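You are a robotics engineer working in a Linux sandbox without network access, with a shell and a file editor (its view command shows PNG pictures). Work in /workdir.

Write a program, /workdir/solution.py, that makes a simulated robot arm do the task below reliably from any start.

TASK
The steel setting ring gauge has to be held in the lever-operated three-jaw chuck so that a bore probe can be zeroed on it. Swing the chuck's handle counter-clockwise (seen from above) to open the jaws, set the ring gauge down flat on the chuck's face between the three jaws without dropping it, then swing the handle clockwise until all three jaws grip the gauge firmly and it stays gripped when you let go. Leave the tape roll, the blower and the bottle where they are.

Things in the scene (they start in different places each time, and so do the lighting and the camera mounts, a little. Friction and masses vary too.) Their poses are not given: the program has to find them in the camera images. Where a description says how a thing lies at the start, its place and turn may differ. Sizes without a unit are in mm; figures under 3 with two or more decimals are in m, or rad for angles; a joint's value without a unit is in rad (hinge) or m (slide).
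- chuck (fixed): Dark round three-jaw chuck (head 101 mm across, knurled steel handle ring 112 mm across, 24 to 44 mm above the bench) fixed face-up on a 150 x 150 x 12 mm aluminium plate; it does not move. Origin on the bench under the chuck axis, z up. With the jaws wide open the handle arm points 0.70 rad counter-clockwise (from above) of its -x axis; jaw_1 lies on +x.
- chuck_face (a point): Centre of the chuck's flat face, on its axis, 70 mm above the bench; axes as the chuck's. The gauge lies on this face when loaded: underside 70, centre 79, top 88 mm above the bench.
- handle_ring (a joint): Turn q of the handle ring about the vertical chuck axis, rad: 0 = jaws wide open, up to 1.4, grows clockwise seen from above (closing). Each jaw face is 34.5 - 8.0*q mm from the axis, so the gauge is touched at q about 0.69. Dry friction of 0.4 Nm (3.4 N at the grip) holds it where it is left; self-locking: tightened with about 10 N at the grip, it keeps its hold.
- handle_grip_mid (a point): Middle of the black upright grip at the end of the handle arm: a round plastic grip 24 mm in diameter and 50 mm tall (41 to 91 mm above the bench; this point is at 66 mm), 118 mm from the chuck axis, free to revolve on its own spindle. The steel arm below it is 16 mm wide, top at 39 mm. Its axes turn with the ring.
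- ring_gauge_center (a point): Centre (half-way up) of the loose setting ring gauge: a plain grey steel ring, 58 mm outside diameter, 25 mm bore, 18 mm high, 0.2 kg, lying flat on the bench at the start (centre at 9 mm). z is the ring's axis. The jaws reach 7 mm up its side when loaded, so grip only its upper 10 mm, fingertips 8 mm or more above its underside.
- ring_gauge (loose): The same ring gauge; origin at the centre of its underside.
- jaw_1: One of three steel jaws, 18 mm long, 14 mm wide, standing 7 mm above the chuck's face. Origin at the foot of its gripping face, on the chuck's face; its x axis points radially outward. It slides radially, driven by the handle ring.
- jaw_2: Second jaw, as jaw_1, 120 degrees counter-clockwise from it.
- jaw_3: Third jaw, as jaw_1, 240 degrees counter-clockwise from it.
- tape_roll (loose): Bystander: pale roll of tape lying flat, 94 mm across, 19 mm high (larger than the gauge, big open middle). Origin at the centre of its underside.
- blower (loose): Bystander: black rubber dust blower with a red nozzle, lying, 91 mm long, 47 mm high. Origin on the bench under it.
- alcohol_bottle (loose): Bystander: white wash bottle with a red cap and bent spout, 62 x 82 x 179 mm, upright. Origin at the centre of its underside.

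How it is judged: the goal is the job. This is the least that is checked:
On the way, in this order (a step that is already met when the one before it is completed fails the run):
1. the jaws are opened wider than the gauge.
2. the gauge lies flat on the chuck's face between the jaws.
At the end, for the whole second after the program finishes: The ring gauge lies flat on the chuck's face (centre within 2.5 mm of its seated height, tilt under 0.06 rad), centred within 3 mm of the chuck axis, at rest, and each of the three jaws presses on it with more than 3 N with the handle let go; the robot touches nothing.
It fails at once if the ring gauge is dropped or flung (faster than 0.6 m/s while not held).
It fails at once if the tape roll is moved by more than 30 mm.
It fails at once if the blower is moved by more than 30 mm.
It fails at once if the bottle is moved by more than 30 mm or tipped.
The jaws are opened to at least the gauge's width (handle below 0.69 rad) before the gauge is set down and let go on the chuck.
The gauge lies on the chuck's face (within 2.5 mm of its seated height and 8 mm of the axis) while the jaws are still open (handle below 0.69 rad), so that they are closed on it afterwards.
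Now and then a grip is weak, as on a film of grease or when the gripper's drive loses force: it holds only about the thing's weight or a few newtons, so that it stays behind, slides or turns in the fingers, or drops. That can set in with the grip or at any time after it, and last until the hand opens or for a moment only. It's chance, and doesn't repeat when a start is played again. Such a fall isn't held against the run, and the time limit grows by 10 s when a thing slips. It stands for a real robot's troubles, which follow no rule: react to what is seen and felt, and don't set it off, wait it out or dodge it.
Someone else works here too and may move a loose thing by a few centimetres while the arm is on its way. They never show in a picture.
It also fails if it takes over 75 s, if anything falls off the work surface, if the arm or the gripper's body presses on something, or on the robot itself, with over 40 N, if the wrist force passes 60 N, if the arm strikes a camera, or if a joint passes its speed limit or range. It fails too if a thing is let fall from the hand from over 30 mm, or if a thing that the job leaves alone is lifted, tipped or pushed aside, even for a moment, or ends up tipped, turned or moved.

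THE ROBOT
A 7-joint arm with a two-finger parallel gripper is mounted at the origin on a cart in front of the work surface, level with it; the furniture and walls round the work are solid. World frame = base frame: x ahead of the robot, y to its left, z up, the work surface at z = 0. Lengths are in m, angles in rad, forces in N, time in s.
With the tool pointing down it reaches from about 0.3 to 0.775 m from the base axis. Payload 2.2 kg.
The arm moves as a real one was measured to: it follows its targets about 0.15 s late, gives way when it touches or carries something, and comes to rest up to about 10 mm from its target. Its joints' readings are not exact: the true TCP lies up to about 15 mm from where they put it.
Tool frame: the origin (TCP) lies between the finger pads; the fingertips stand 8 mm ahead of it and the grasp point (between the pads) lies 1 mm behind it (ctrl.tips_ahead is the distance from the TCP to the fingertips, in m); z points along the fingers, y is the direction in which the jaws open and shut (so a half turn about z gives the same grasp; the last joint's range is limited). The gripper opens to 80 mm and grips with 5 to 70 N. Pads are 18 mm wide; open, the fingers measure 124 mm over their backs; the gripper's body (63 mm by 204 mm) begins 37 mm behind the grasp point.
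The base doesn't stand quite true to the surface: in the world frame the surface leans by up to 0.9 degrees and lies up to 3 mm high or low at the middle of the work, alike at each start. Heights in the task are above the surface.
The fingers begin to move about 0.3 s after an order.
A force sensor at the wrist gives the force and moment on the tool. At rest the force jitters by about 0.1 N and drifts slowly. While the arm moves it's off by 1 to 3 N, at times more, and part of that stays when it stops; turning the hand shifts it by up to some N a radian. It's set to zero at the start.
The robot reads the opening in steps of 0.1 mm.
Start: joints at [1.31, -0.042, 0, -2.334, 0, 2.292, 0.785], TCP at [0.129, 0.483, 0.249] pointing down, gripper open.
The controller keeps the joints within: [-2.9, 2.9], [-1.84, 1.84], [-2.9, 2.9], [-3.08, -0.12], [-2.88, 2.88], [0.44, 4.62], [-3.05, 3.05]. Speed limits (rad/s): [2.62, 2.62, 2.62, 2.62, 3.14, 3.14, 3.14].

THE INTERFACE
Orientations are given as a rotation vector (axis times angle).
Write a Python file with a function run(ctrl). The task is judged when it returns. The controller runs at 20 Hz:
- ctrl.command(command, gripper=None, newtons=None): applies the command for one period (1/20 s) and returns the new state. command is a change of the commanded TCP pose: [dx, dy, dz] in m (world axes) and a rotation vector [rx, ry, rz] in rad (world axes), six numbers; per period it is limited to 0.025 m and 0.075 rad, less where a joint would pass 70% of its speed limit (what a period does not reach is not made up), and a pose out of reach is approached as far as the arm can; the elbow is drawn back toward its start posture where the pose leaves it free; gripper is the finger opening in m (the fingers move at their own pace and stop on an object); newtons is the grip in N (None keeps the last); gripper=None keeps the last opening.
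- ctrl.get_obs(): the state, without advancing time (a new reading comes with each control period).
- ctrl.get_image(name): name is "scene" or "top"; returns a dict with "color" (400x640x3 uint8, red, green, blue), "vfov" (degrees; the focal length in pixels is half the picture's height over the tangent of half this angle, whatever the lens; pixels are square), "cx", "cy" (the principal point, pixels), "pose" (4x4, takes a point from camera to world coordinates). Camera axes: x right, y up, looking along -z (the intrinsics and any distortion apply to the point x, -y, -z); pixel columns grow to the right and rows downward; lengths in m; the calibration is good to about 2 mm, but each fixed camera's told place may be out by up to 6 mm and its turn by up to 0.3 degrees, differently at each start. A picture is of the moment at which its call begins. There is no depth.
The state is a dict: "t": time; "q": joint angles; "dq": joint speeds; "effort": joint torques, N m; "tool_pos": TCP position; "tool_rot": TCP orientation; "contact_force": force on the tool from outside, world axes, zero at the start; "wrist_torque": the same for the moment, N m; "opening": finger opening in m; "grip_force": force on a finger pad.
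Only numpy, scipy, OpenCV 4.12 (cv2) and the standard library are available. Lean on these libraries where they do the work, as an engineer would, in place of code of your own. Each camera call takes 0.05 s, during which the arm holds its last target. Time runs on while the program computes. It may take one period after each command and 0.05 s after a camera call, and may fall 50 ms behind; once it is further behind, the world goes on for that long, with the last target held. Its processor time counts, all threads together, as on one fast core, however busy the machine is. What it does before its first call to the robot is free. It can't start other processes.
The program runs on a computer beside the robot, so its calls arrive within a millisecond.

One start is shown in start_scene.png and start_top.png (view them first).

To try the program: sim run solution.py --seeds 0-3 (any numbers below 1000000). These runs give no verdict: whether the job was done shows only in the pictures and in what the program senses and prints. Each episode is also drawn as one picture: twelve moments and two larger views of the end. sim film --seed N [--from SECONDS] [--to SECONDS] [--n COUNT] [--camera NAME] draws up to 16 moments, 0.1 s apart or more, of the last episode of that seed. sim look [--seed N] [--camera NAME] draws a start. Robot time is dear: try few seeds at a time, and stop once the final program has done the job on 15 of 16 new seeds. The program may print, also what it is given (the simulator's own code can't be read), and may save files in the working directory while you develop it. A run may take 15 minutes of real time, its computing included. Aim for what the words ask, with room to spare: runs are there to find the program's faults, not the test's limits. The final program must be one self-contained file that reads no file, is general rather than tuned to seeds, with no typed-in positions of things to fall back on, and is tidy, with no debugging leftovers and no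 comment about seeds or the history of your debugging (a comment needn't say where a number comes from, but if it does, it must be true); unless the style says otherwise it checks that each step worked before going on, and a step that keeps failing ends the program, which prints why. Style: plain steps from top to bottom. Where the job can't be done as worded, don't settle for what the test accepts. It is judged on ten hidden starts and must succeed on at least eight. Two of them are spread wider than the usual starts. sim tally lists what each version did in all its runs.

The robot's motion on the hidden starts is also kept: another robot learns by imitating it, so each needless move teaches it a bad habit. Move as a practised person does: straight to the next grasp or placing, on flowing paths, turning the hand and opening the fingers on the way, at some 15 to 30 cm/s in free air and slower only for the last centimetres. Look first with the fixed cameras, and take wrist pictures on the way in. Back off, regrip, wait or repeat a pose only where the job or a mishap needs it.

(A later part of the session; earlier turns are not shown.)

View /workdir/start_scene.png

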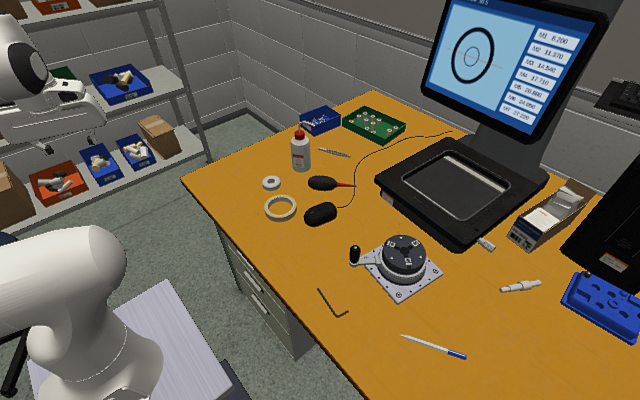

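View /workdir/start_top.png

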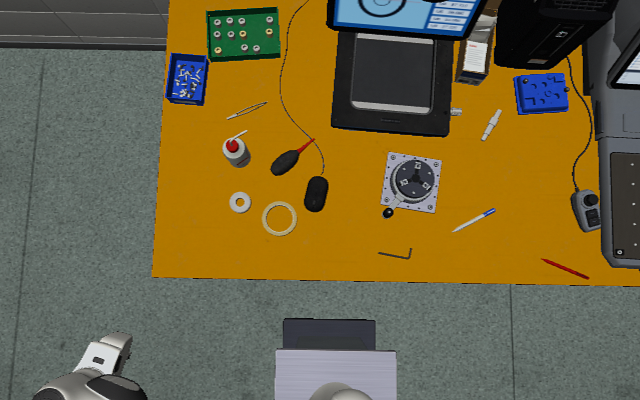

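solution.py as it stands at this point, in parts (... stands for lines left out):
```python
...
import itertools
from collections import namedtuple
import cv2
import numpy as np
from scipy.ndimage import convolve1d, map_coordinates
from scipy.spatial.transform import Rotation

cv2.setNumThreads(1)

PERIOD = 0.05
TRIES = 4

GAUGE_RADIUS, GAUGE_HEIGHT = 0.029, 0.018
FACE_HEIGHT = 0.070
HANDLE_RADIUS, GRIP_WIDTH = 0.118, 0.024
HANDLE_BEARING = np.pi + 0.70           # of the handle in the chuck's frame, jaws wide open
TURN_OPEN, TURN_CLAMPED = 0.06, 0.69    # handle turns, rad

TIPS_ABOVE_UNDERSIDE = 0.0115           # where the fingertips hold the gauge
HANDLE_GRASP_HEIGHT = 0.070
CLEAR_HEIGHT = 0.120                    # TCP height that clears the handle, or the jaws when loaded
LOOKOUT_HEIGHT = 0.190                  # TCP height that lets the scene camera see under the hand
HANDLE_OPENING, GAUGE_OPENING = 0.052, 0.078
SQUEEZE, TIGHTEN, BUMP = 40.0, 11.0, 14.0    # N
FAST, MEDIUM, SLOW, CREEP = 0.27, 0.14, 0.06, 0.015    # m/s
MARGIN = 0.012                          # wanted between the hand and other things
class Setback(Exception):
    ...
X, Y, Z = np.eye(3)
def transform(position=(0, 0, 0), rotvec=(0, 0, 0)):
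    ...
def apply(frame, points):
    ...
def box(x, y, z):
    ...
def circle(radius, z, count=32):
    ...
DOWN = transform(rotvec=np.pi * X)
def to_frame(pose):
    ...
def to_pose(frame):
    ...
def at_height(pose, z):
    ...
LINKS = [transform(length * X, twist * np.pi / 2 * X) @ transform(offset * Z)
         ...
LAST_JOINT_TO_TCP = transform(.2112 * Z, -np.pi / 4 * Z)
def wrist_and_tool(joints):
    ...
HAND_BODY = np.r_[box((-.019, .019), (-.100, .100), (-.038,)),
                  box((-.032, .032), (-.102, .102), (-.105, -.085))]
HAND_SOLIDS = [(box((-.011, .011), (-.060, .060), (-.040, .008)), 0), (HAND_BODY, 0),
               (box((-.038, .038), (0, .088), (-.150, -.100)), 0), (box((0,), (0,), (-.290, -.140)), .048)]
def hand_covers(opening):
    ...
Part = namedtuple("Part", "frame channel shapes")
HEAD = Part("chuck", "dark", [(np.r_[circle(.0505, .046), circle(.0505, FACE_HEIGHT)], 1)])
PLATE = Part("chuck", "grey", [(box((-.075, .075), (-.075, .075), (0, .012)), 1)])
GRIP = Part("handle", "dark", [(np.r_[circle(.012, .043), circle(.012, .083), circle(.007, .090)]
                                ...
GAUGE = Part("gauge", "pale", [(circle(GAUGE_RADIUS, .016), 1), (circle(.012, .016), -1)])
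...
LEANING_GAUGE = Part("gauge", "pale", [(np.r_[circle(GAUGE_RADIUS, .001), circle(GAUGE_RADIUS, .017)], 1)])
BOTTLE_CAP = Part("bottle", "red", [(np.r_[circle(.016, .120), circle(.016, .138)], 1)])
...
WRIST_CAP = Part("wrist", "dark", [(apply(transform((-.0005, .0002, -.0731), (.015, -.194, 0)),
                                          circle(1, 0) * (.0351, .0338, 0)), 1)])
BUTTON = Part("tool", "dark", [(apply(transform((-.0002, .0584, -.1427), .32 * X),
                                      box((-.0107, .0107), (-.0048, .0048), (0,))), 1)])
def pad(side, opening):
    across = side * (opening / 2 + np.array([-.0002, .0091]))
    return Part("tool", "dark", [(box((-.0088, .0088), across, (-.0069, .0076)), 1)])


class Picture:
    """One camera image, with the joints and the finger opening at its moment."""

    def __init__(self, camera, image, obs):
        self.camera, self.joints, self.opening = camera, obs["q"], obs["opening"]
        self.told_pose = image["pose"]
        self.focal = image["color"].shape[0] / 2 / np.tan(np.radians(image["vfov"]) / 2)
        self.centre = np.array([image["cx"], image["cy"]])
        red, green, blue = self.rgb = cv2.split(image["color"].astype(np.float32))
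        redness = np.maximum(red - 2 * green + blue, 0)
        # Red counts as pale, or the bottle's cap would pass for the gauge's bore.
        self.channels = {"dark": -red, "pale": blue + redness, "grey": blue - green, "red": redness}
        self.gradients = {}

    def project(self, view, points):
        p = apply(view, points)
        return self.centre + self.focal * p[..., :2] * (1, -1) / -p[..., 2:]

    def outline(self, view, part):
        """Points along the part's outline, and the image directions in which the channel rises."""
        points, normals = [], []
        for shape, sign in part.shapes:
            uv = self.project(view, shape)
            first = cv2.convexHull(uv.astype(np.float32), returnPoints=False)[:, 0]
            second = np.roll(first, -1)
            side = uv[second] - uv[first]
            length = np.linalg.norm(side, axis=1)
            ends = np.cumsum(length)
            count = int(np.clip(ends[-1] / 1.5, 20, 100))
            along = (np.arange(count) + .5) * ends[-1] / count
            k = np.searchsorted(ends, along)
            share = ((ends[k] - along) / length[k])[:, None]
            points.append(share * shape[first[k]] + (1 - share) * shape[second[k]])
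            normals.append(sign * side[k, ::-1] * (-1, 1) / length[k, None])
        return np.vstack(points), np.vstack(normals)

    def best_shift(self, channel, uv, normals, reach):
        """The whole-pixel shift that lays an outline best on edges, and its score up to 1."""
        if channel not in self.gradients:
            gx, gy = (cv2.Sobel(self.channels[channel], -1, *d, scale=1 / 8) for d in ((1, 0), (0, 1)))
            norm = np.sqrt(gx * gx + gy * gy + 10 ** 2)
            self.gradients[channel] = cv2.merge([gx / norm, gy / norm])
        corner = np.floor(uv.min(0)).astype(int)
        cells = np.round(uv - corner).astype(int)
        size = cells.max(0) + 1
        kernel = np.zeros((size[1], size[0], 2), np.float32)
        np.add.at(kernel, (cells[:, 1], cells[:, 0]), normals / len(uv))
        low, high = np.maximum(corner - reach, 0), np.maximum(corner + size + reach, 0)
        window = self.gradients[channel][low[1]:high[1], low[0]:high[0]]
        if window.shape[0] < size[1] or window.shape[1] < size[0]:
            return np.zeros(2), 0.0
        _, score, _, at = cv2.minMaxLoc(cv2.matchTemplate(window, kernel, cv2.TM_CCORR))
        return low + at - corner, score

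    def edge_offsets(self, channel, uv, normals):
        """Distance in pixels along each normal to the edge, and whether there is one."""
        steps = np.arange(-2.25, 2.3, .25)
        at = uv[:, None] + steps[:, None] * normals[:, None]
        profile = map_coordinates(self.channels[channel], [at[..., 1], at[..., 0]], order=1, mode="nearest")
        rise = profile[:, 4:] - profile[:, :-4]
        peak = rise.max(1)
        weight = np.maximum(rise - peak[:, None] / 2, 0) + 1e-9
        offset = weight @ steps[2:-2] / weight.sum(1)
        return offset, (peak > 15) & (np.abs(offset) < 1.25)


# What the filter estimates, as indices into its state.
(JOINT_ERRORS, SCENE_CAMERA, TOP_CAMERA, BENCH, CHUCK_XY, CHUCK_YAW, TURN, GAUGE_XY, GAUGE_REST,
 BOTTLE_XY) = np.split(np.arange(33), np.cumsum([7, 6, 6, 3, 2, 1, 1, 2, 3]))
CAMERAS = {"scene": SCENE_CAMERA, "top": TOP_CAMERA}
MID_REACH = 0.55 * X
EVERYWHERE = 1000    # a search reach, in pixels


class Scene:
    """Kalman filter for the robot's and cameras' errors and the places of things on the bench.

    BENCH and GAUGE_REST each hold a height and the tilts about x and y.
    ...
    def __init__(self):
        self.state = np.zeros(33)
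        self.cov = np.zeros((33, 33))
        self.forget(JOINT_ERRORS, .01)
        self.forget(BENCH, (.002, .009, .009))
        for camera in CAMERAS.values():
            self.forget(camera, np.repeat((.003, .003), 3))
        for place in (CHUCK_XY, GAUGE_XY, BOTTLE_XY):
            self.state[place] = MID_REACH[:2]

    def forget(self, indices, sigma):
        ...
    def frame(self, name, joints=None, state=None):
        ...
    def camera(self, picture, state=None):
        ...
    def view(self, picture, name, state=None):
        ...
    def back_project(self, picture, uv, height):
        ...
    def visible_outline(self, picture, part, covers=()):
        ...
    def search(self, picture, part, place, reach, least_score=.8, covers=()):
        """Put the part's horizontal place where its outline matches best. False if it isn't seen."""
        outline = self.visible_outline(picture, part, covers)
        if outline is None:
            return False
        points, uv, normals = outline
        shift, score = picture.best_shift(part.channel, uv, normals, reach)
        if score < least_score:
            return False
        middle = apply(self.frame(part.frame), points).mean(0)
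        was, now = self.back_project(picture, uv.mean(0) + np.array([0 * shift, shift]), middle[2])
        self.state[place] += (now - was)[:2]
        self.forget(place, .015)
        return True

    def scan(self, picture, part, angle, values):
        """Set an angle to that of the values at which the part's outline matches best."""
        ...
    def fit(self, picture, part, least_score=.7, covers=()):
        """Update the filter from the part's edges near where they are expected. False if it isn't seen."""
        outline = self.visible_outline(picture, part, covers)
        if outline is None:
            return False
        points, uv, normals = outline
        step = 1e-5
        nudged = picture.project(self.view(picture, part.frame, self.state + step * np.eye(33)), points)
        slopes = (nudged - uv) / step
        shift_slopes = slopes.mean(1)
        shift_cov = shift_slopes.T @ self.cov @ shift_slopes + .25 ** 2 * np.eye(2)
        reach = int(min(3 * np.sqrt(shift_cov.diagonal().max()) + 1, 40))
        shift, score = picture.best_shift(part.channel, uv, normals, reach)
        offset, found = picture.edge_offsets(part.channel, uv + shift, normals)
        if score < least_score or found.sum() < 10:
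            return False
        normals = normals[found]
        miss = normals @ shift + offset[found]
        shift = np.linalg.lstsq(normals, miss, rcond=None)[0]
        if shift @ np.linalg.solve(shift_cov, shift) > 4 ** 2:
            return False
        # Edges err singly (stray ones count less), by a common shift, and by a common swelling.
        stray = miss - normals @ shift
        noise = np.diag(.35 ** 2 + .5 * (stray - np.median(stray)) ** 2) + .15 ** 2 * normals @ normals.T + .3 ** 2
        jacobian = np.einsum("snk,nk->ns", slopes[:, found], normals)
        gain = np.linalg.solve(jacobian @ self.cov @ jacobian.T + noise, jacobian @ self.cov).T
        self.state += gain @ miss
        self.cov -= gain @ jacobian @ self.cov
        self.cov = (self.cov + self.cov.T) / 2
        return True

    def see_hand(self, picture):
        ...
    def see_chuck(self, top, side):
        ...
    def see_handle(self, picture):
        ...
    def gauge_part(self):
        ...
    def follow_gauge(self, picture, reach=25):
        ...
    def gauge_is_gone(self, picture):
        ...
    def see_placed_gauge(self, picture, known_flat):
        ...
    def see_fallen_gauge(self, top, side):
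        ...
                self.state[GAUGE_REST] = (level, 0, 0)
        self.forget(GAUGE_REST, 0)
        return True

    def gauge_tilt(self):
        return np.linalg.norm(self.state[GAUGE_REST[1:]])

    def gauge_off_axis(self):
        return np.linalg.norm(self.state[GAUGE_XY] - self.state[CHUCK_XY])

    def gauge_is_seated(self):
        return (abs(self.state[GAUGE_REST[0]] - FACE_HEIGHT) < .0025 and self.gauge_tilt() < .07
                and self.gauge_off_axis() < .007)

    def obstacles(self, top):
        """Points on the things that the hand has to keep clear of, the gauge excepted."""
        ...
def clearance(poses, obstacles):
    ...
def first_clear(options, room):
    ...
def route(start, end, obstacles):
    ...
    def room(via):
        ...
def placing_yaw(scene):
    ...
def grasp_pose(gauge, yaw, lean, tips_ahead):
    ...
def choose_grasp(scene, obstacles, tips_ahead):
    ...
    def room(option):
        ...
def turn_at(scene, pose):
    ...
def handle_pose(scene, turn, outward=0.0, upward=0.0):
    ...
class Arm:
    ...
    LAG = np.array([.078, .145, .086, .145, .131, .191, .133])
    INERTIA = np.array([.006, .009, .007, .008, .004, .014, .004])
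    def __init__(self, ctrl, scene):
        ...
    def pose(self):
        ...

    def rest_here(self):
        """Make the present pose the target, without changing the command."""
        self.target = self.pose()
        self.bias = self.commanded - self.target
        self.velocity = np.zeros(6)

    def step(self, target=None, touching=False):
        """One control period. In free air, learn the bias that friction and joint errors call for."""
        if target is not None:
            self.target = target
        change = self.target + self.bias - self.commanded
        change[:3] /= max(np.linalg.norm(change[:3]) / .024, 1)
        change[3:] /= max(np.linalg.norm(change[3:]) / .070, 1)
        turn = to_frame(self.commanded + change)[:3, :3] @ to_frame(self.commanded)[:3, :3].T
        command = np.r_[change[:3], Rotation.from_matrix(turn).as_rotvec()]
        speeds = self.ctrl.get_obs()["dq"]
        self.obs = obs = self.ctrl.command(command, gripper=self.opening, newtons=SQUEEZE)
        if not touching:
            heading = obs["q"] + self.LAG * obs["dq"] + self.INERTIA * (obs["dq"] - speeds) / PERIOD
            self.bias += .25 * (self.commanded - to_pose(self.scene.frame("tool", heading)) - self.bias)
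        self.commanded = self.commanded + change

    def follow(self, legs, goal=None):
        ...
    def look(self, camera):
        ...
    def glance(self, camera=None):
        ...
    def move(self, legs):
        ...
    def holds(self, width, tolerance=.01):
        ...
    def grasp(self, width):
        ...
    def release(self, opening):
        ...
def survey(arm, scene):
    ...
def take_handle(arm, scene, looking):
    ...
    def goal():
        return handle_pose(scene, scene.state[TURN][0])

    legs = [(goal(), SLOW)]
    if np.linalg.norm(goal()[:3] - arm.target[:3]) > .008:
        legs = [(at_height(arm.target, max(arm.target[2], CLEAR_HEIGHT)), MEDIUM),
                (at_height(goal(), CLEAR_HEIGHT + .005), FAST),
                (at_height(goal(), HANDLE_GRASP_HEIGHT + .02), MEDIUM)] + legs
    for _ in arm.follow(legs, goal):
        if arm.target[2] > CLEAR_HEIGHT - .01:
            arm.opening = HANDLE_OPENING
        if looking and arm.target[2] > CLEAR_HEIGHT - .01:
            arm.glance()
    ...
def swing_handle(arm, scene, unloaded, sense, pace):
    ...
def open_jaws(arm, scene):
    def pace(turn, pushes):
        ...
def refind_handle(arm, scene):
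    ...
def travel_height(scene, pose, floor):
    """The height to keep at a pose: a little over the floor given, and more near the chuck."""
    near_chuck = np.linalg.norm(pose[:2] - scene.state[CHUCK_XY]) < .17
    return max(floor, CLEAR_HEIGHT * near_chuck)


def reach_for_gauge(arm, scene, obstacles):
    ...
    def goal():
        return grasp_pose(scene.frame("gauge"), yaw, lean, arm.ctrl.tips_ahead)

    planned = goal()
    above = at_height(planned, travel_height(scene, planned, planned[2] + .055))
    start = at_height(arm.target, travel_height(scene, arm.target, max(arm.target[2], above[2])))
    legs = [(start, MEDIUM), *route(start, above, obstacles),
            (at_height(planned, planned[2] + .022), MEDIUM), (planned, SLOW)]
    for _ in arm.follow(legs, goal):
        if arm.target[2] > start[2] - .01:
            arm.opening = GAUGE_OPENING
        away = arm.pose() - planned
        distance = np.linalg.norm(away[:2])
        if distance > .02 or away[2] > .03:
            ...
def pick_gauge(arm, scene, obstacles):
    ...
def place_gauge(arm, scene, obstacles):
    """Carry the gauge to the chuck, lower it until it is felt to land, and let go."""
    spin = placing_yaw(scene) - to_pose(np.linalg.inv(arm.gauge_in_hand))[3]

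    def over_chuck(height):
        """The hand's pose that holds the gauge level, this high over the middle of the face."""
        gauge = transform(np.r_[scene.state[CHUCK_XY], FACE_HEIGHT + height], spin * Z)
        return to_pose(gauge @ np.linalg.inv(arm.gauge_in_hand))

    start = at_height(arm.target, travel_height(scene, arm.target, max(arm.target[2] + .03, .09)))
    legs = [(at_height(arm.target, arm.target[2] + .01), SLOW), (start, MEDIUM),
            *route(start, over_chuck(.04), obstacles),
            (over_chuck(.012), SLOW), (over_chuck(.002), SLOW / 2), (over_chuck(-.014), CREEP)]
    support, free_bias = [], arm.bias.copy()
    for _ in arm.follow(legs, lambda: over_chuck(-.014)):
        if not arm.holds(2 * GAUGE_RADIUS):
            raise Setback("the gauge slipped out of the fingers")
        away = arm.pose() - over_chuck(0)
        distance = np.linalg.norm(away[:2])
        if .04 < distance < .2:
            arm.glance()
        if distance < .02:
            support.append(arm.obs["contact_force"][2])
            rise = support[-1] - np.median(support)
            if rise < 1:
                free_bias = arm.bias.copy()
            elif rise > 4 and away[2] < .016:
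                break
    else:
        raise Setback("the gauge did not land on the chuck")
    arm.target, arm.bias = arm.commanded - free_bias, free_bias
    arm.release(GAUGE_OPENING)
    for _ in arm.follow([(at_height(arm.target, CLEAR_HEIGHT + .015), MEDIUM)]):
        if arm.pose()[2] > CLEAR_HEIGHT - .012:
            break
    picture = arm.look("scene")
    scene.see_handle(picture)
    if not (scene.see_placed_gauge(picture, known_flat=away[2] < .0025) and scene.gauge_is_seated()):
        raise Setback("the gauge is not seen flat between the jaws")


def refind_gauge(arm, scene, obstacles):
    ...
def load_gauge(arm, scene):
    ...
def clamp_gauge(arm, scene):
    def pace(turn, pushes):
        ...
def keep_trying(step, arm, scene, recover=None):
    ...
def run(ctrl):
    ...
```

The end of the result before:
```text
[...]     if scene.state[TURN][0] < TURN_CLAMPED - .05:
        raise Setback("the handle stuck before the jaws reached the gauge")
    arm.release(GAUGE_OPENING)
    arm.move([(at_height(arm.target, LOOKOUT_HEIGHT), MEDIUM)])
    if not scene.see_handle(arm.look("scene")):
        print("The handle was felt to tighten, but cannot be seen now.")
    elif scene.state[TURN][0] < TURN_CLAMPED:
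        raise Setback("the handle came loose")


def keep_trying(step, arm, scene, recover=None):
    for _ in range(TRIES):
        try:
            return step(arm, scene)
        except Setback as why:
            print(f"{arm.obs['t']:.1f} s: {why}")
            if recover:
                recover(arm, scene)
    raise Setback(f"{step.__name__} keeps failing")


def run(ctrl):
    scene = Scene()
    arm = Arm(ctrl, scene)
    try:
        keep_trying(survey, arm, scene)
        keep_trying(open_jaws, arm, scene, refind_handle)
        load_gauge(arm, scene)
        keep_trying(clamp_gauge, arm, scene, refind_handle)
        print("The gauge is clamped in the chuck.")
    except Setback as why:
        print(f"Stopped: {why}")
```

```bash
cd /workdir; python3 - <<'E'
s=open('solution.py').read()
def rep(a,b):
    global s
    assert a in s,a
    s=s.replace(a,b)
a=s.index("        if distance > .02 or away[2] > .03:");b=s.index("    return True\n\n\ndef pick_gauge")
s=s[:a]+'''        picture = arm.glance("scene" if distance < .07 else None) if distance > .02 or away[2] > .03 else None
        if picture is None:
            continue
        if not scene.follow_gauge(picture) and distance < .02 and scene.gauge_is_gone(picture):
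            arm.level_off()
            raise Setback("the gauge is no longer where it was seen")
        if np.linalg.norm(goal()[:2] - planned[:2]) > .006:
            arm.level_off()
            return False
'''+s[b:]
rep("    def step(self, target",'''    def level_off(self):
        """Stop descending."""
        self.target = at_height(self.target, max(self.target[2], self.pose()[2]))
        self.velocity[2] = max(self.velocity[2], 0)

    def step(self, target''')
rep("GAUGE_RADIUS, GAUGE_HEIGHT = 0.029, 0.018","GAUGE_RADIUS = 0.029")
rep('"""The height to keep at a pose: a little over the floor given, and more near the chuck."""','"""The TCP height to keep at a pose: at least the floor given, and clear of the chuck if it is near."""')
rep("(JOINT_ERRORS, SCENE_CAMERA","STATE_SIZE = 33\n(JOINT_ERRORS, SCENE_CAMERA")
rep("np.arange(33)","np.arange(STATE_SIZE)");rep("np.zeros(33)","np.zeros(STATE_SIZE)");rep("np.zeros((33, 33))","np.zeros((STATE_SIZE, STATE_SIZE))")
rep("""        nudged = picture.project(self.view(picture, part.frame, self.state + step * np.eye(33)), points)
        slopes = (nudged - uv) / step
""","""        nudged = self.view(picture, part.frame, self.state + step * np.eye(STATE_SIZE))
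        slopes = (picture.project(nudged, points) - uv) / step
""")
rep("MID_REACH = 0.55 * X\nEVERYWHERE = 1000    # a search reach, in pixels","MID_REACH = 0.55 * X    # outlines are first drawn here, to be searched for in the whole picture\nEVERYWHERE = 1000       # a search reach, in pixels")
rep("and self.gauge_off_axis() < .007)","and np.linalg.norm(self.state[GAUGE_XY] - self.state[CHUCK_XY]) < .007)")
rep("""    def gauge_off_axis(self):
        return np.linalg.norm(self.state[GAUGE_XY] - self.state[CHUCK_XY])

""","")
rep("""        if looking and arm.target[2] > CLEAR_HEIGHT - .01:
            arm.glance()""","""            if looking:
                arm.glance()""")
rep("""    arm.target, arm.bias = arm.commanded""","""    # What the bias learnt while the gauge was pressing on the face is not friction.
    arm.target, arm.bias = arm.commanded""")
open('solution.py','w').write(s)
E
sim run solution.py --seeds 200-207 | tee fa.log | grep -v printed:
```

```text
seed 200: ran (22.92 s, 0.12 s of it while the program computed)
  peaks (forces smoothed over 0.04 s; joint_speed as a share of its limit): {'wrist_N': 14.3, 'joint_speed': 0.39}
    The gauge is clamped in the chuck.
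seed 201: ran (22.97 s, 0.12 s of it while the program computed)
  peaks (forces smoothed over 0.04 s; joint_speed as a share of its limit): {'wrist_N': 12.56, 'joint_speed': 0.39}
    The gauge is clamped in the chuck.
seed 202: ran (24.43 s, 0.38 s of it while the program computed)
  peaks (forces smoothed over 0.04 s; joint_speed as a share of its limit): {'wrist_N': 12.9, 'joint_speed': 0.38}
    The gauge is clamped in the chuck.
seed 203: ran (24.28 s, 0.33 s of it while the program computed)
  peaks (forces smoothed over 0.04 s; joint_speed as a share of its limit): {'wrist_N': 12.92, 'joint_speed': 0.4}; upsets: ['ring_gauge was moved 23 mm at 9.1 s']
    The gauge is clamped in the chuck.
seed 204: ran (22.67 s, 0.12 s of it while the program computed)
  peaks (forces smoothed over 0.04 s; joint_speed as a share of its limit): {'wrist_N': 12.34, 'joint_speed': 0.4}
    The gauge is clamped in the chuck.
seed 205: ran (23.28 s, 0.08 s of it while the program computed)
  peaks (forces smoothed over 0.04 s; joint_speed as a share of its limit): {'wrist_N': 14.44, 'joint_speed': 0.39}; upsets: ['ring_gauge was moved 21 mm at 8.6 s']
    The gauge is clamped in the chuck.
seed 206: ran (21.54 s, 0.09 s of it while the program computed)
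  peaks (forces smoothed over 0.04 s; joint_speed as a share of its limit): {'wrist_N': 13.42, 'joint_speed': 0.39}; upsets: ['ring_gauge was moved 22 mm at 7.8 s']
    The gauge is clamped in the chuck.
seed 207: ran (22.27 s, 0.12 s of it while the program computed)
  peaks (forces smoothed over 0.04 s; joint_speed as a share of its limit): {'wrist_N': 12.75, 'joint_speed': 0.4}; upsets: ['ring_gauge was moved 16 mm at 7.9 s']
    The gauge is clamped in the chuck.
seed 200 drawn, picture: /workdir/pics/film_60_200.png
seed 201 drawn, picture: /workdir/pics/film_60_201.png
seed 202 drawn, picture: /workdir/pics/film_60_202.png
seed 203 drawn, picture: /workdir/pics/film_60_203.png
seed 204 drawn, picture: /workdir/pics/film_60_204.png
seed 205 drawn, picture: /workdir/pics/film_60_205.png
seed 206 drawn, picture: /workdir/pics/film_60_206.png
seed 207 drawn, picture: /workdir/pics/film_60_207.png
8 run
```

```bash
cd /workdir; sim run solution.py --seeds 208-215 | tee fb.log | grep -v -e printed: -e drawn
cat > ends.py <<'E'
import cv2,glob,subprocess,re,numpy as np
tiles=[];diffs=[]
for s in range(200,216):
    f=sorted(glob.glob(f'pics/film_*_{s}.png'))[-1];im=cv2.imread(f);tiles.append(im[810:1060,830:1130])
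    p=re.search(r'(/\S+png)',subprocess.run(f'sim film --seed {s} --n 2 --camera top',shell=True,capture_output=True,text=True).stdout)[1]
    im=cv2.imread(p);
    if s==200: print(im.shape)
    diffs.append(im)
cv2.imwrite('pics/a.png',cv2.resize(np.vstack([np.hstack(tiles[i*4:i*4+4]) for i in range(4)]),None,fx=1.5,fy=1.5,interpolation=cv2.INTER_CUBIC))
import pickle;pickle.dump(diffs,open('d/diffs.pk','wb'));cv2.imwrite('pics/b.png',diffs[2])
E
python3 ends.py
```

View /workdir/pics/a.png

View /workdir/pics/b.png

```text
seed 208: ran (22.99 s, 0.34 s of it while the program computed)
  peaks (forces smoothed over 0.04 s; joint_speed as a share of its limit): {'wrist_N': 12.65, 'joint_speed': 0.47}
    The gauge is clamped in the chuck.
seed 209: ran (21.97 s, 0.12 s of it while the program computed)
  peaks (forces smoothed over 0.04 s; joint_speed as a share of its limit): {'wrist_N': 15.14, 'joint_speed': 0.41}
    The gauge is clamped in the chuck.
seed 210: ran (22.65 s, 0.1 s of it while the program computed)
  peaks (forces smoothed over 0.04 s; joint_speed as a share of its limit): {'wrist_N': 12.94, 'joint_speed': 0.38}; upsets: ['ring_gauge was moved 23 mm at 8.3 s']
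    The gauge is clamped in the chuck.
seed 211: ran (22.37 s, 0.12 s of it while the program computed)
  peaks (forces smoothed over 0.04 s; joint_speed as a share of its limit): {'wrist_N': 12.72, 'joint_speed': 0.38}; upsets: ['ring_gauge was moved 22 mm at 8.2 s']
    The gauge is clamped in the chuck.
seed 212: ran (21.56 s, 0.11 s of it while the program computed)
  peaks (forces smoothed over 0.04 s; joint_speed as a share of its limit): {'wrist_N': 15.2, 'joint_speed': 0.37}
    The gauge is clamped in the chuck.
seed 213: ran (22.32 s, 0.12 s of it while the program computed)
  peaks (forces smoothed over 0.04 s; joint_speed as a share of its limit): {'wrist_N': 13.36, 'joint_speed': 0.39}
    The gauge is clamped in the chuck.
seed 214: ran (23.96 s, 0.11 s of it while the program computed)
  peaks (forces smoothed over 0.04 s; joint_speed as a share of its limit): {'wrist_N': 12.31, 'joint_speed': 0.35}; upsets: ['ring_gauge was moved 24 mm at 9.1 s']
    The gauge is clamped in the chuck.
seed 215: ran (21.07 s, 0.12 s of it while the program computed)
  peaks (forces smoothed over 0.04 s; joint_speed as a share of its limit): {'wrist_N': 13.22, 'joint_speed': 0.38}; upsets: ['ring_gauge was moved 25 mm at 1.7 s']
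    The gauge is clamped in the chuck.
8 run
(450, 1200, 3)
```

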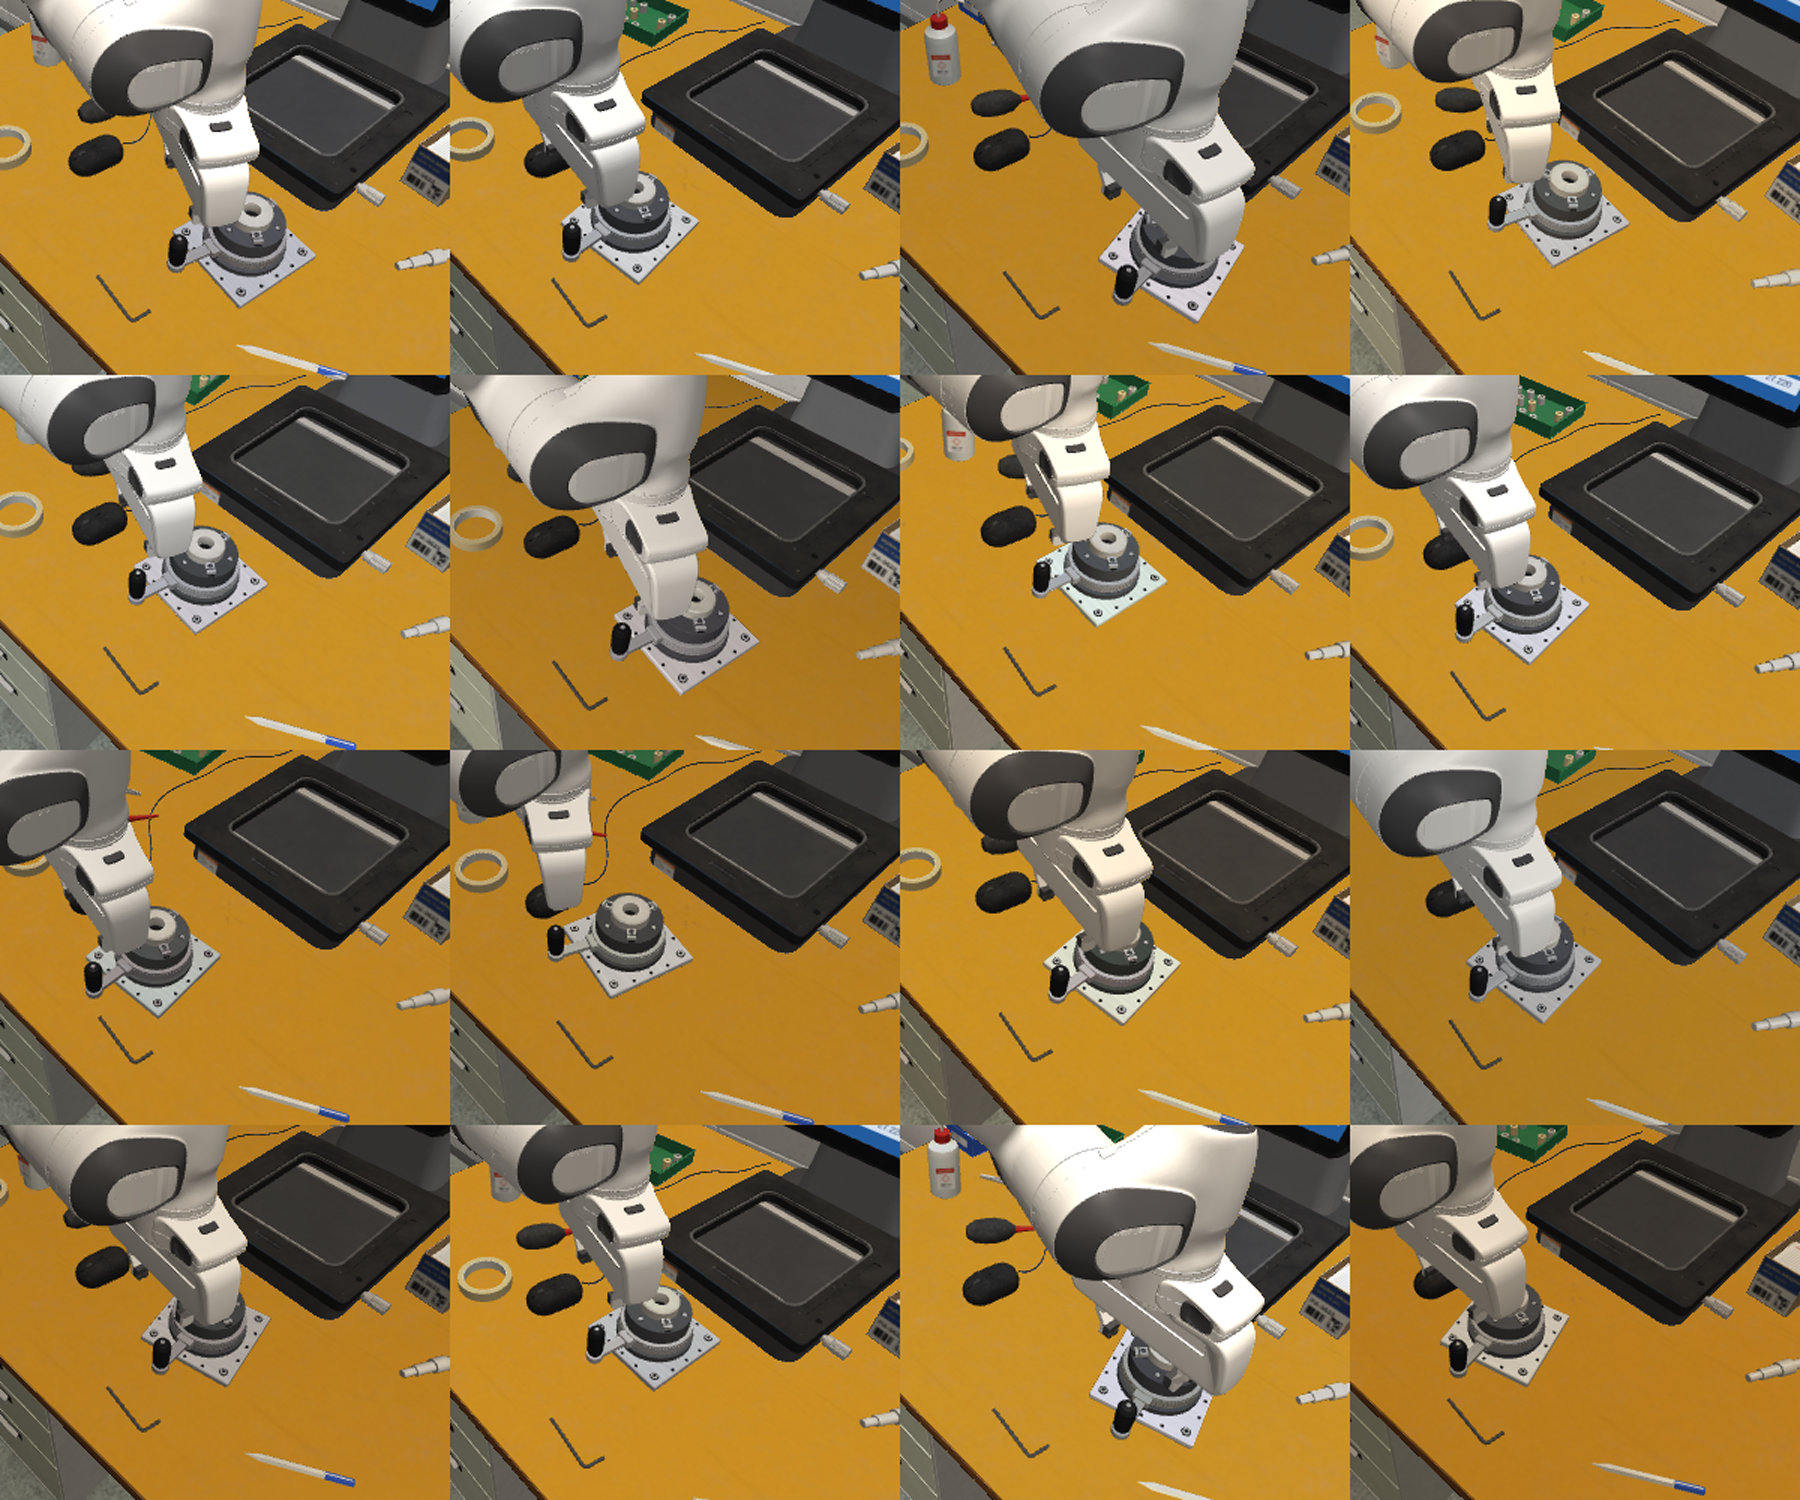

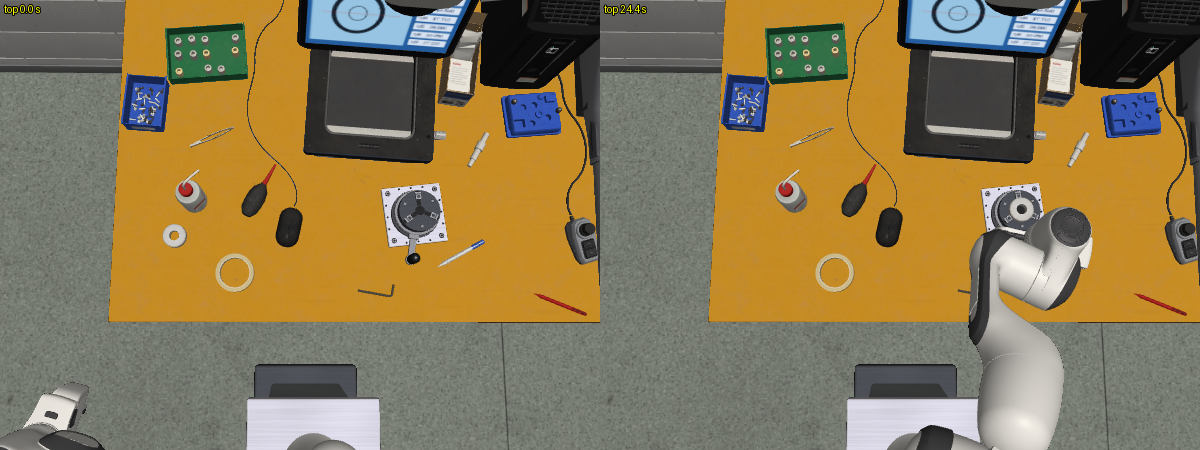

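```bash
cd /workdir; python3 - <<'E'
import pickle,cv2,numpy as np
T=[]
for im in pickle.load(open('d/diffs.pk','rb')):
    a,b=im[130:330,110:470],im[130:330,710:1070].copy();b[cv2.absdiff(a,b).max(2)>35]//=2;b[cv2.absdiff(a,im[130:330,710:1070]).max(2)>35]+=np.uint8([120,0,120]);T.append(b)
cv2.imwrite('pics/a.png',cv2.resize(np.vstack([np.hstack(T[i*4:i*4+4]) for i in range(4)]),None,fx=1.35,fy=1.35))
E
sim tally solution.py; grep -nE "open\(|pickle|seed|debug" solution.py; wc -l solution.py
```

View /workdir/pics/a.png

```text
versions 1-3: 27 runs
version 4, ex2.py: 5 runs, on seeds 0-1,3,6,8; peak wrist force 19 N, highest fall 0 mm, largest shift of a thing to be left alone 0 mm
version 5, ex3.py: 1 runs, on seeds 1; peak wrist force 14 N, highest fall 0 mm, largest shift of a thing to be left alone 0 mm
version 6, dbg.py: 1 runs, on seeds 1; peak wrist force 11 N, highest fall 0 mm, largest shift of a thing to be left alone 0 mm
version 7, dbg.py: 1 runs, on seeds 1; peak wrist force 13 N, highest fall 0 mm, largest shift of a thing to be left alone 0 mm
version 8, dbg.py: 4 runs, on seeds 0,3,12,22; peak wrist force 14 N, highest fall 0 mm, largest shift of a thing to be left alone 0 mm
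version 9, dbg.py: 8 runs, on seeds 100-107; peak wrist force 14 N, highest fall 0 mm, largest shift of a thing to be left alone 0 mm
version 10, dbg.py: 1 runs, on seeds 1; peak wrist force 8 N, highest fall 40 mm, largest shift of a thing to be left alone 0 mm
version 11, dbg.py: 1 runs, on seeds 6; peak wrist force 14 N, highest fall 41 mm, largest shift of a thing to be left alone 0 mm
version 12, dbg.py: 1 runs, on seeds 2; peak wrist force 13 N, highest fall 19 mm, largest shift of a thing to be left alone 0 mm
version 13, dbg.py: 1 runs, on seeds 4; peak wrist force 17 N, highest fall 12 mm, largest shift of a thing to be left alone 0 mm
version 14, dbg.py: 1 runs, on seeds 1; peak wrist force 13 N, highest fall 40 mm, largest shift of a thing to be left alone 0 mm
version 15, solution.py as it stands: 16 runs, on seeds 200-215; peak wrist force 15 N, highest fall 1 mm, largest shift of a thing to be left alone 195 mm
892 solution.py
```

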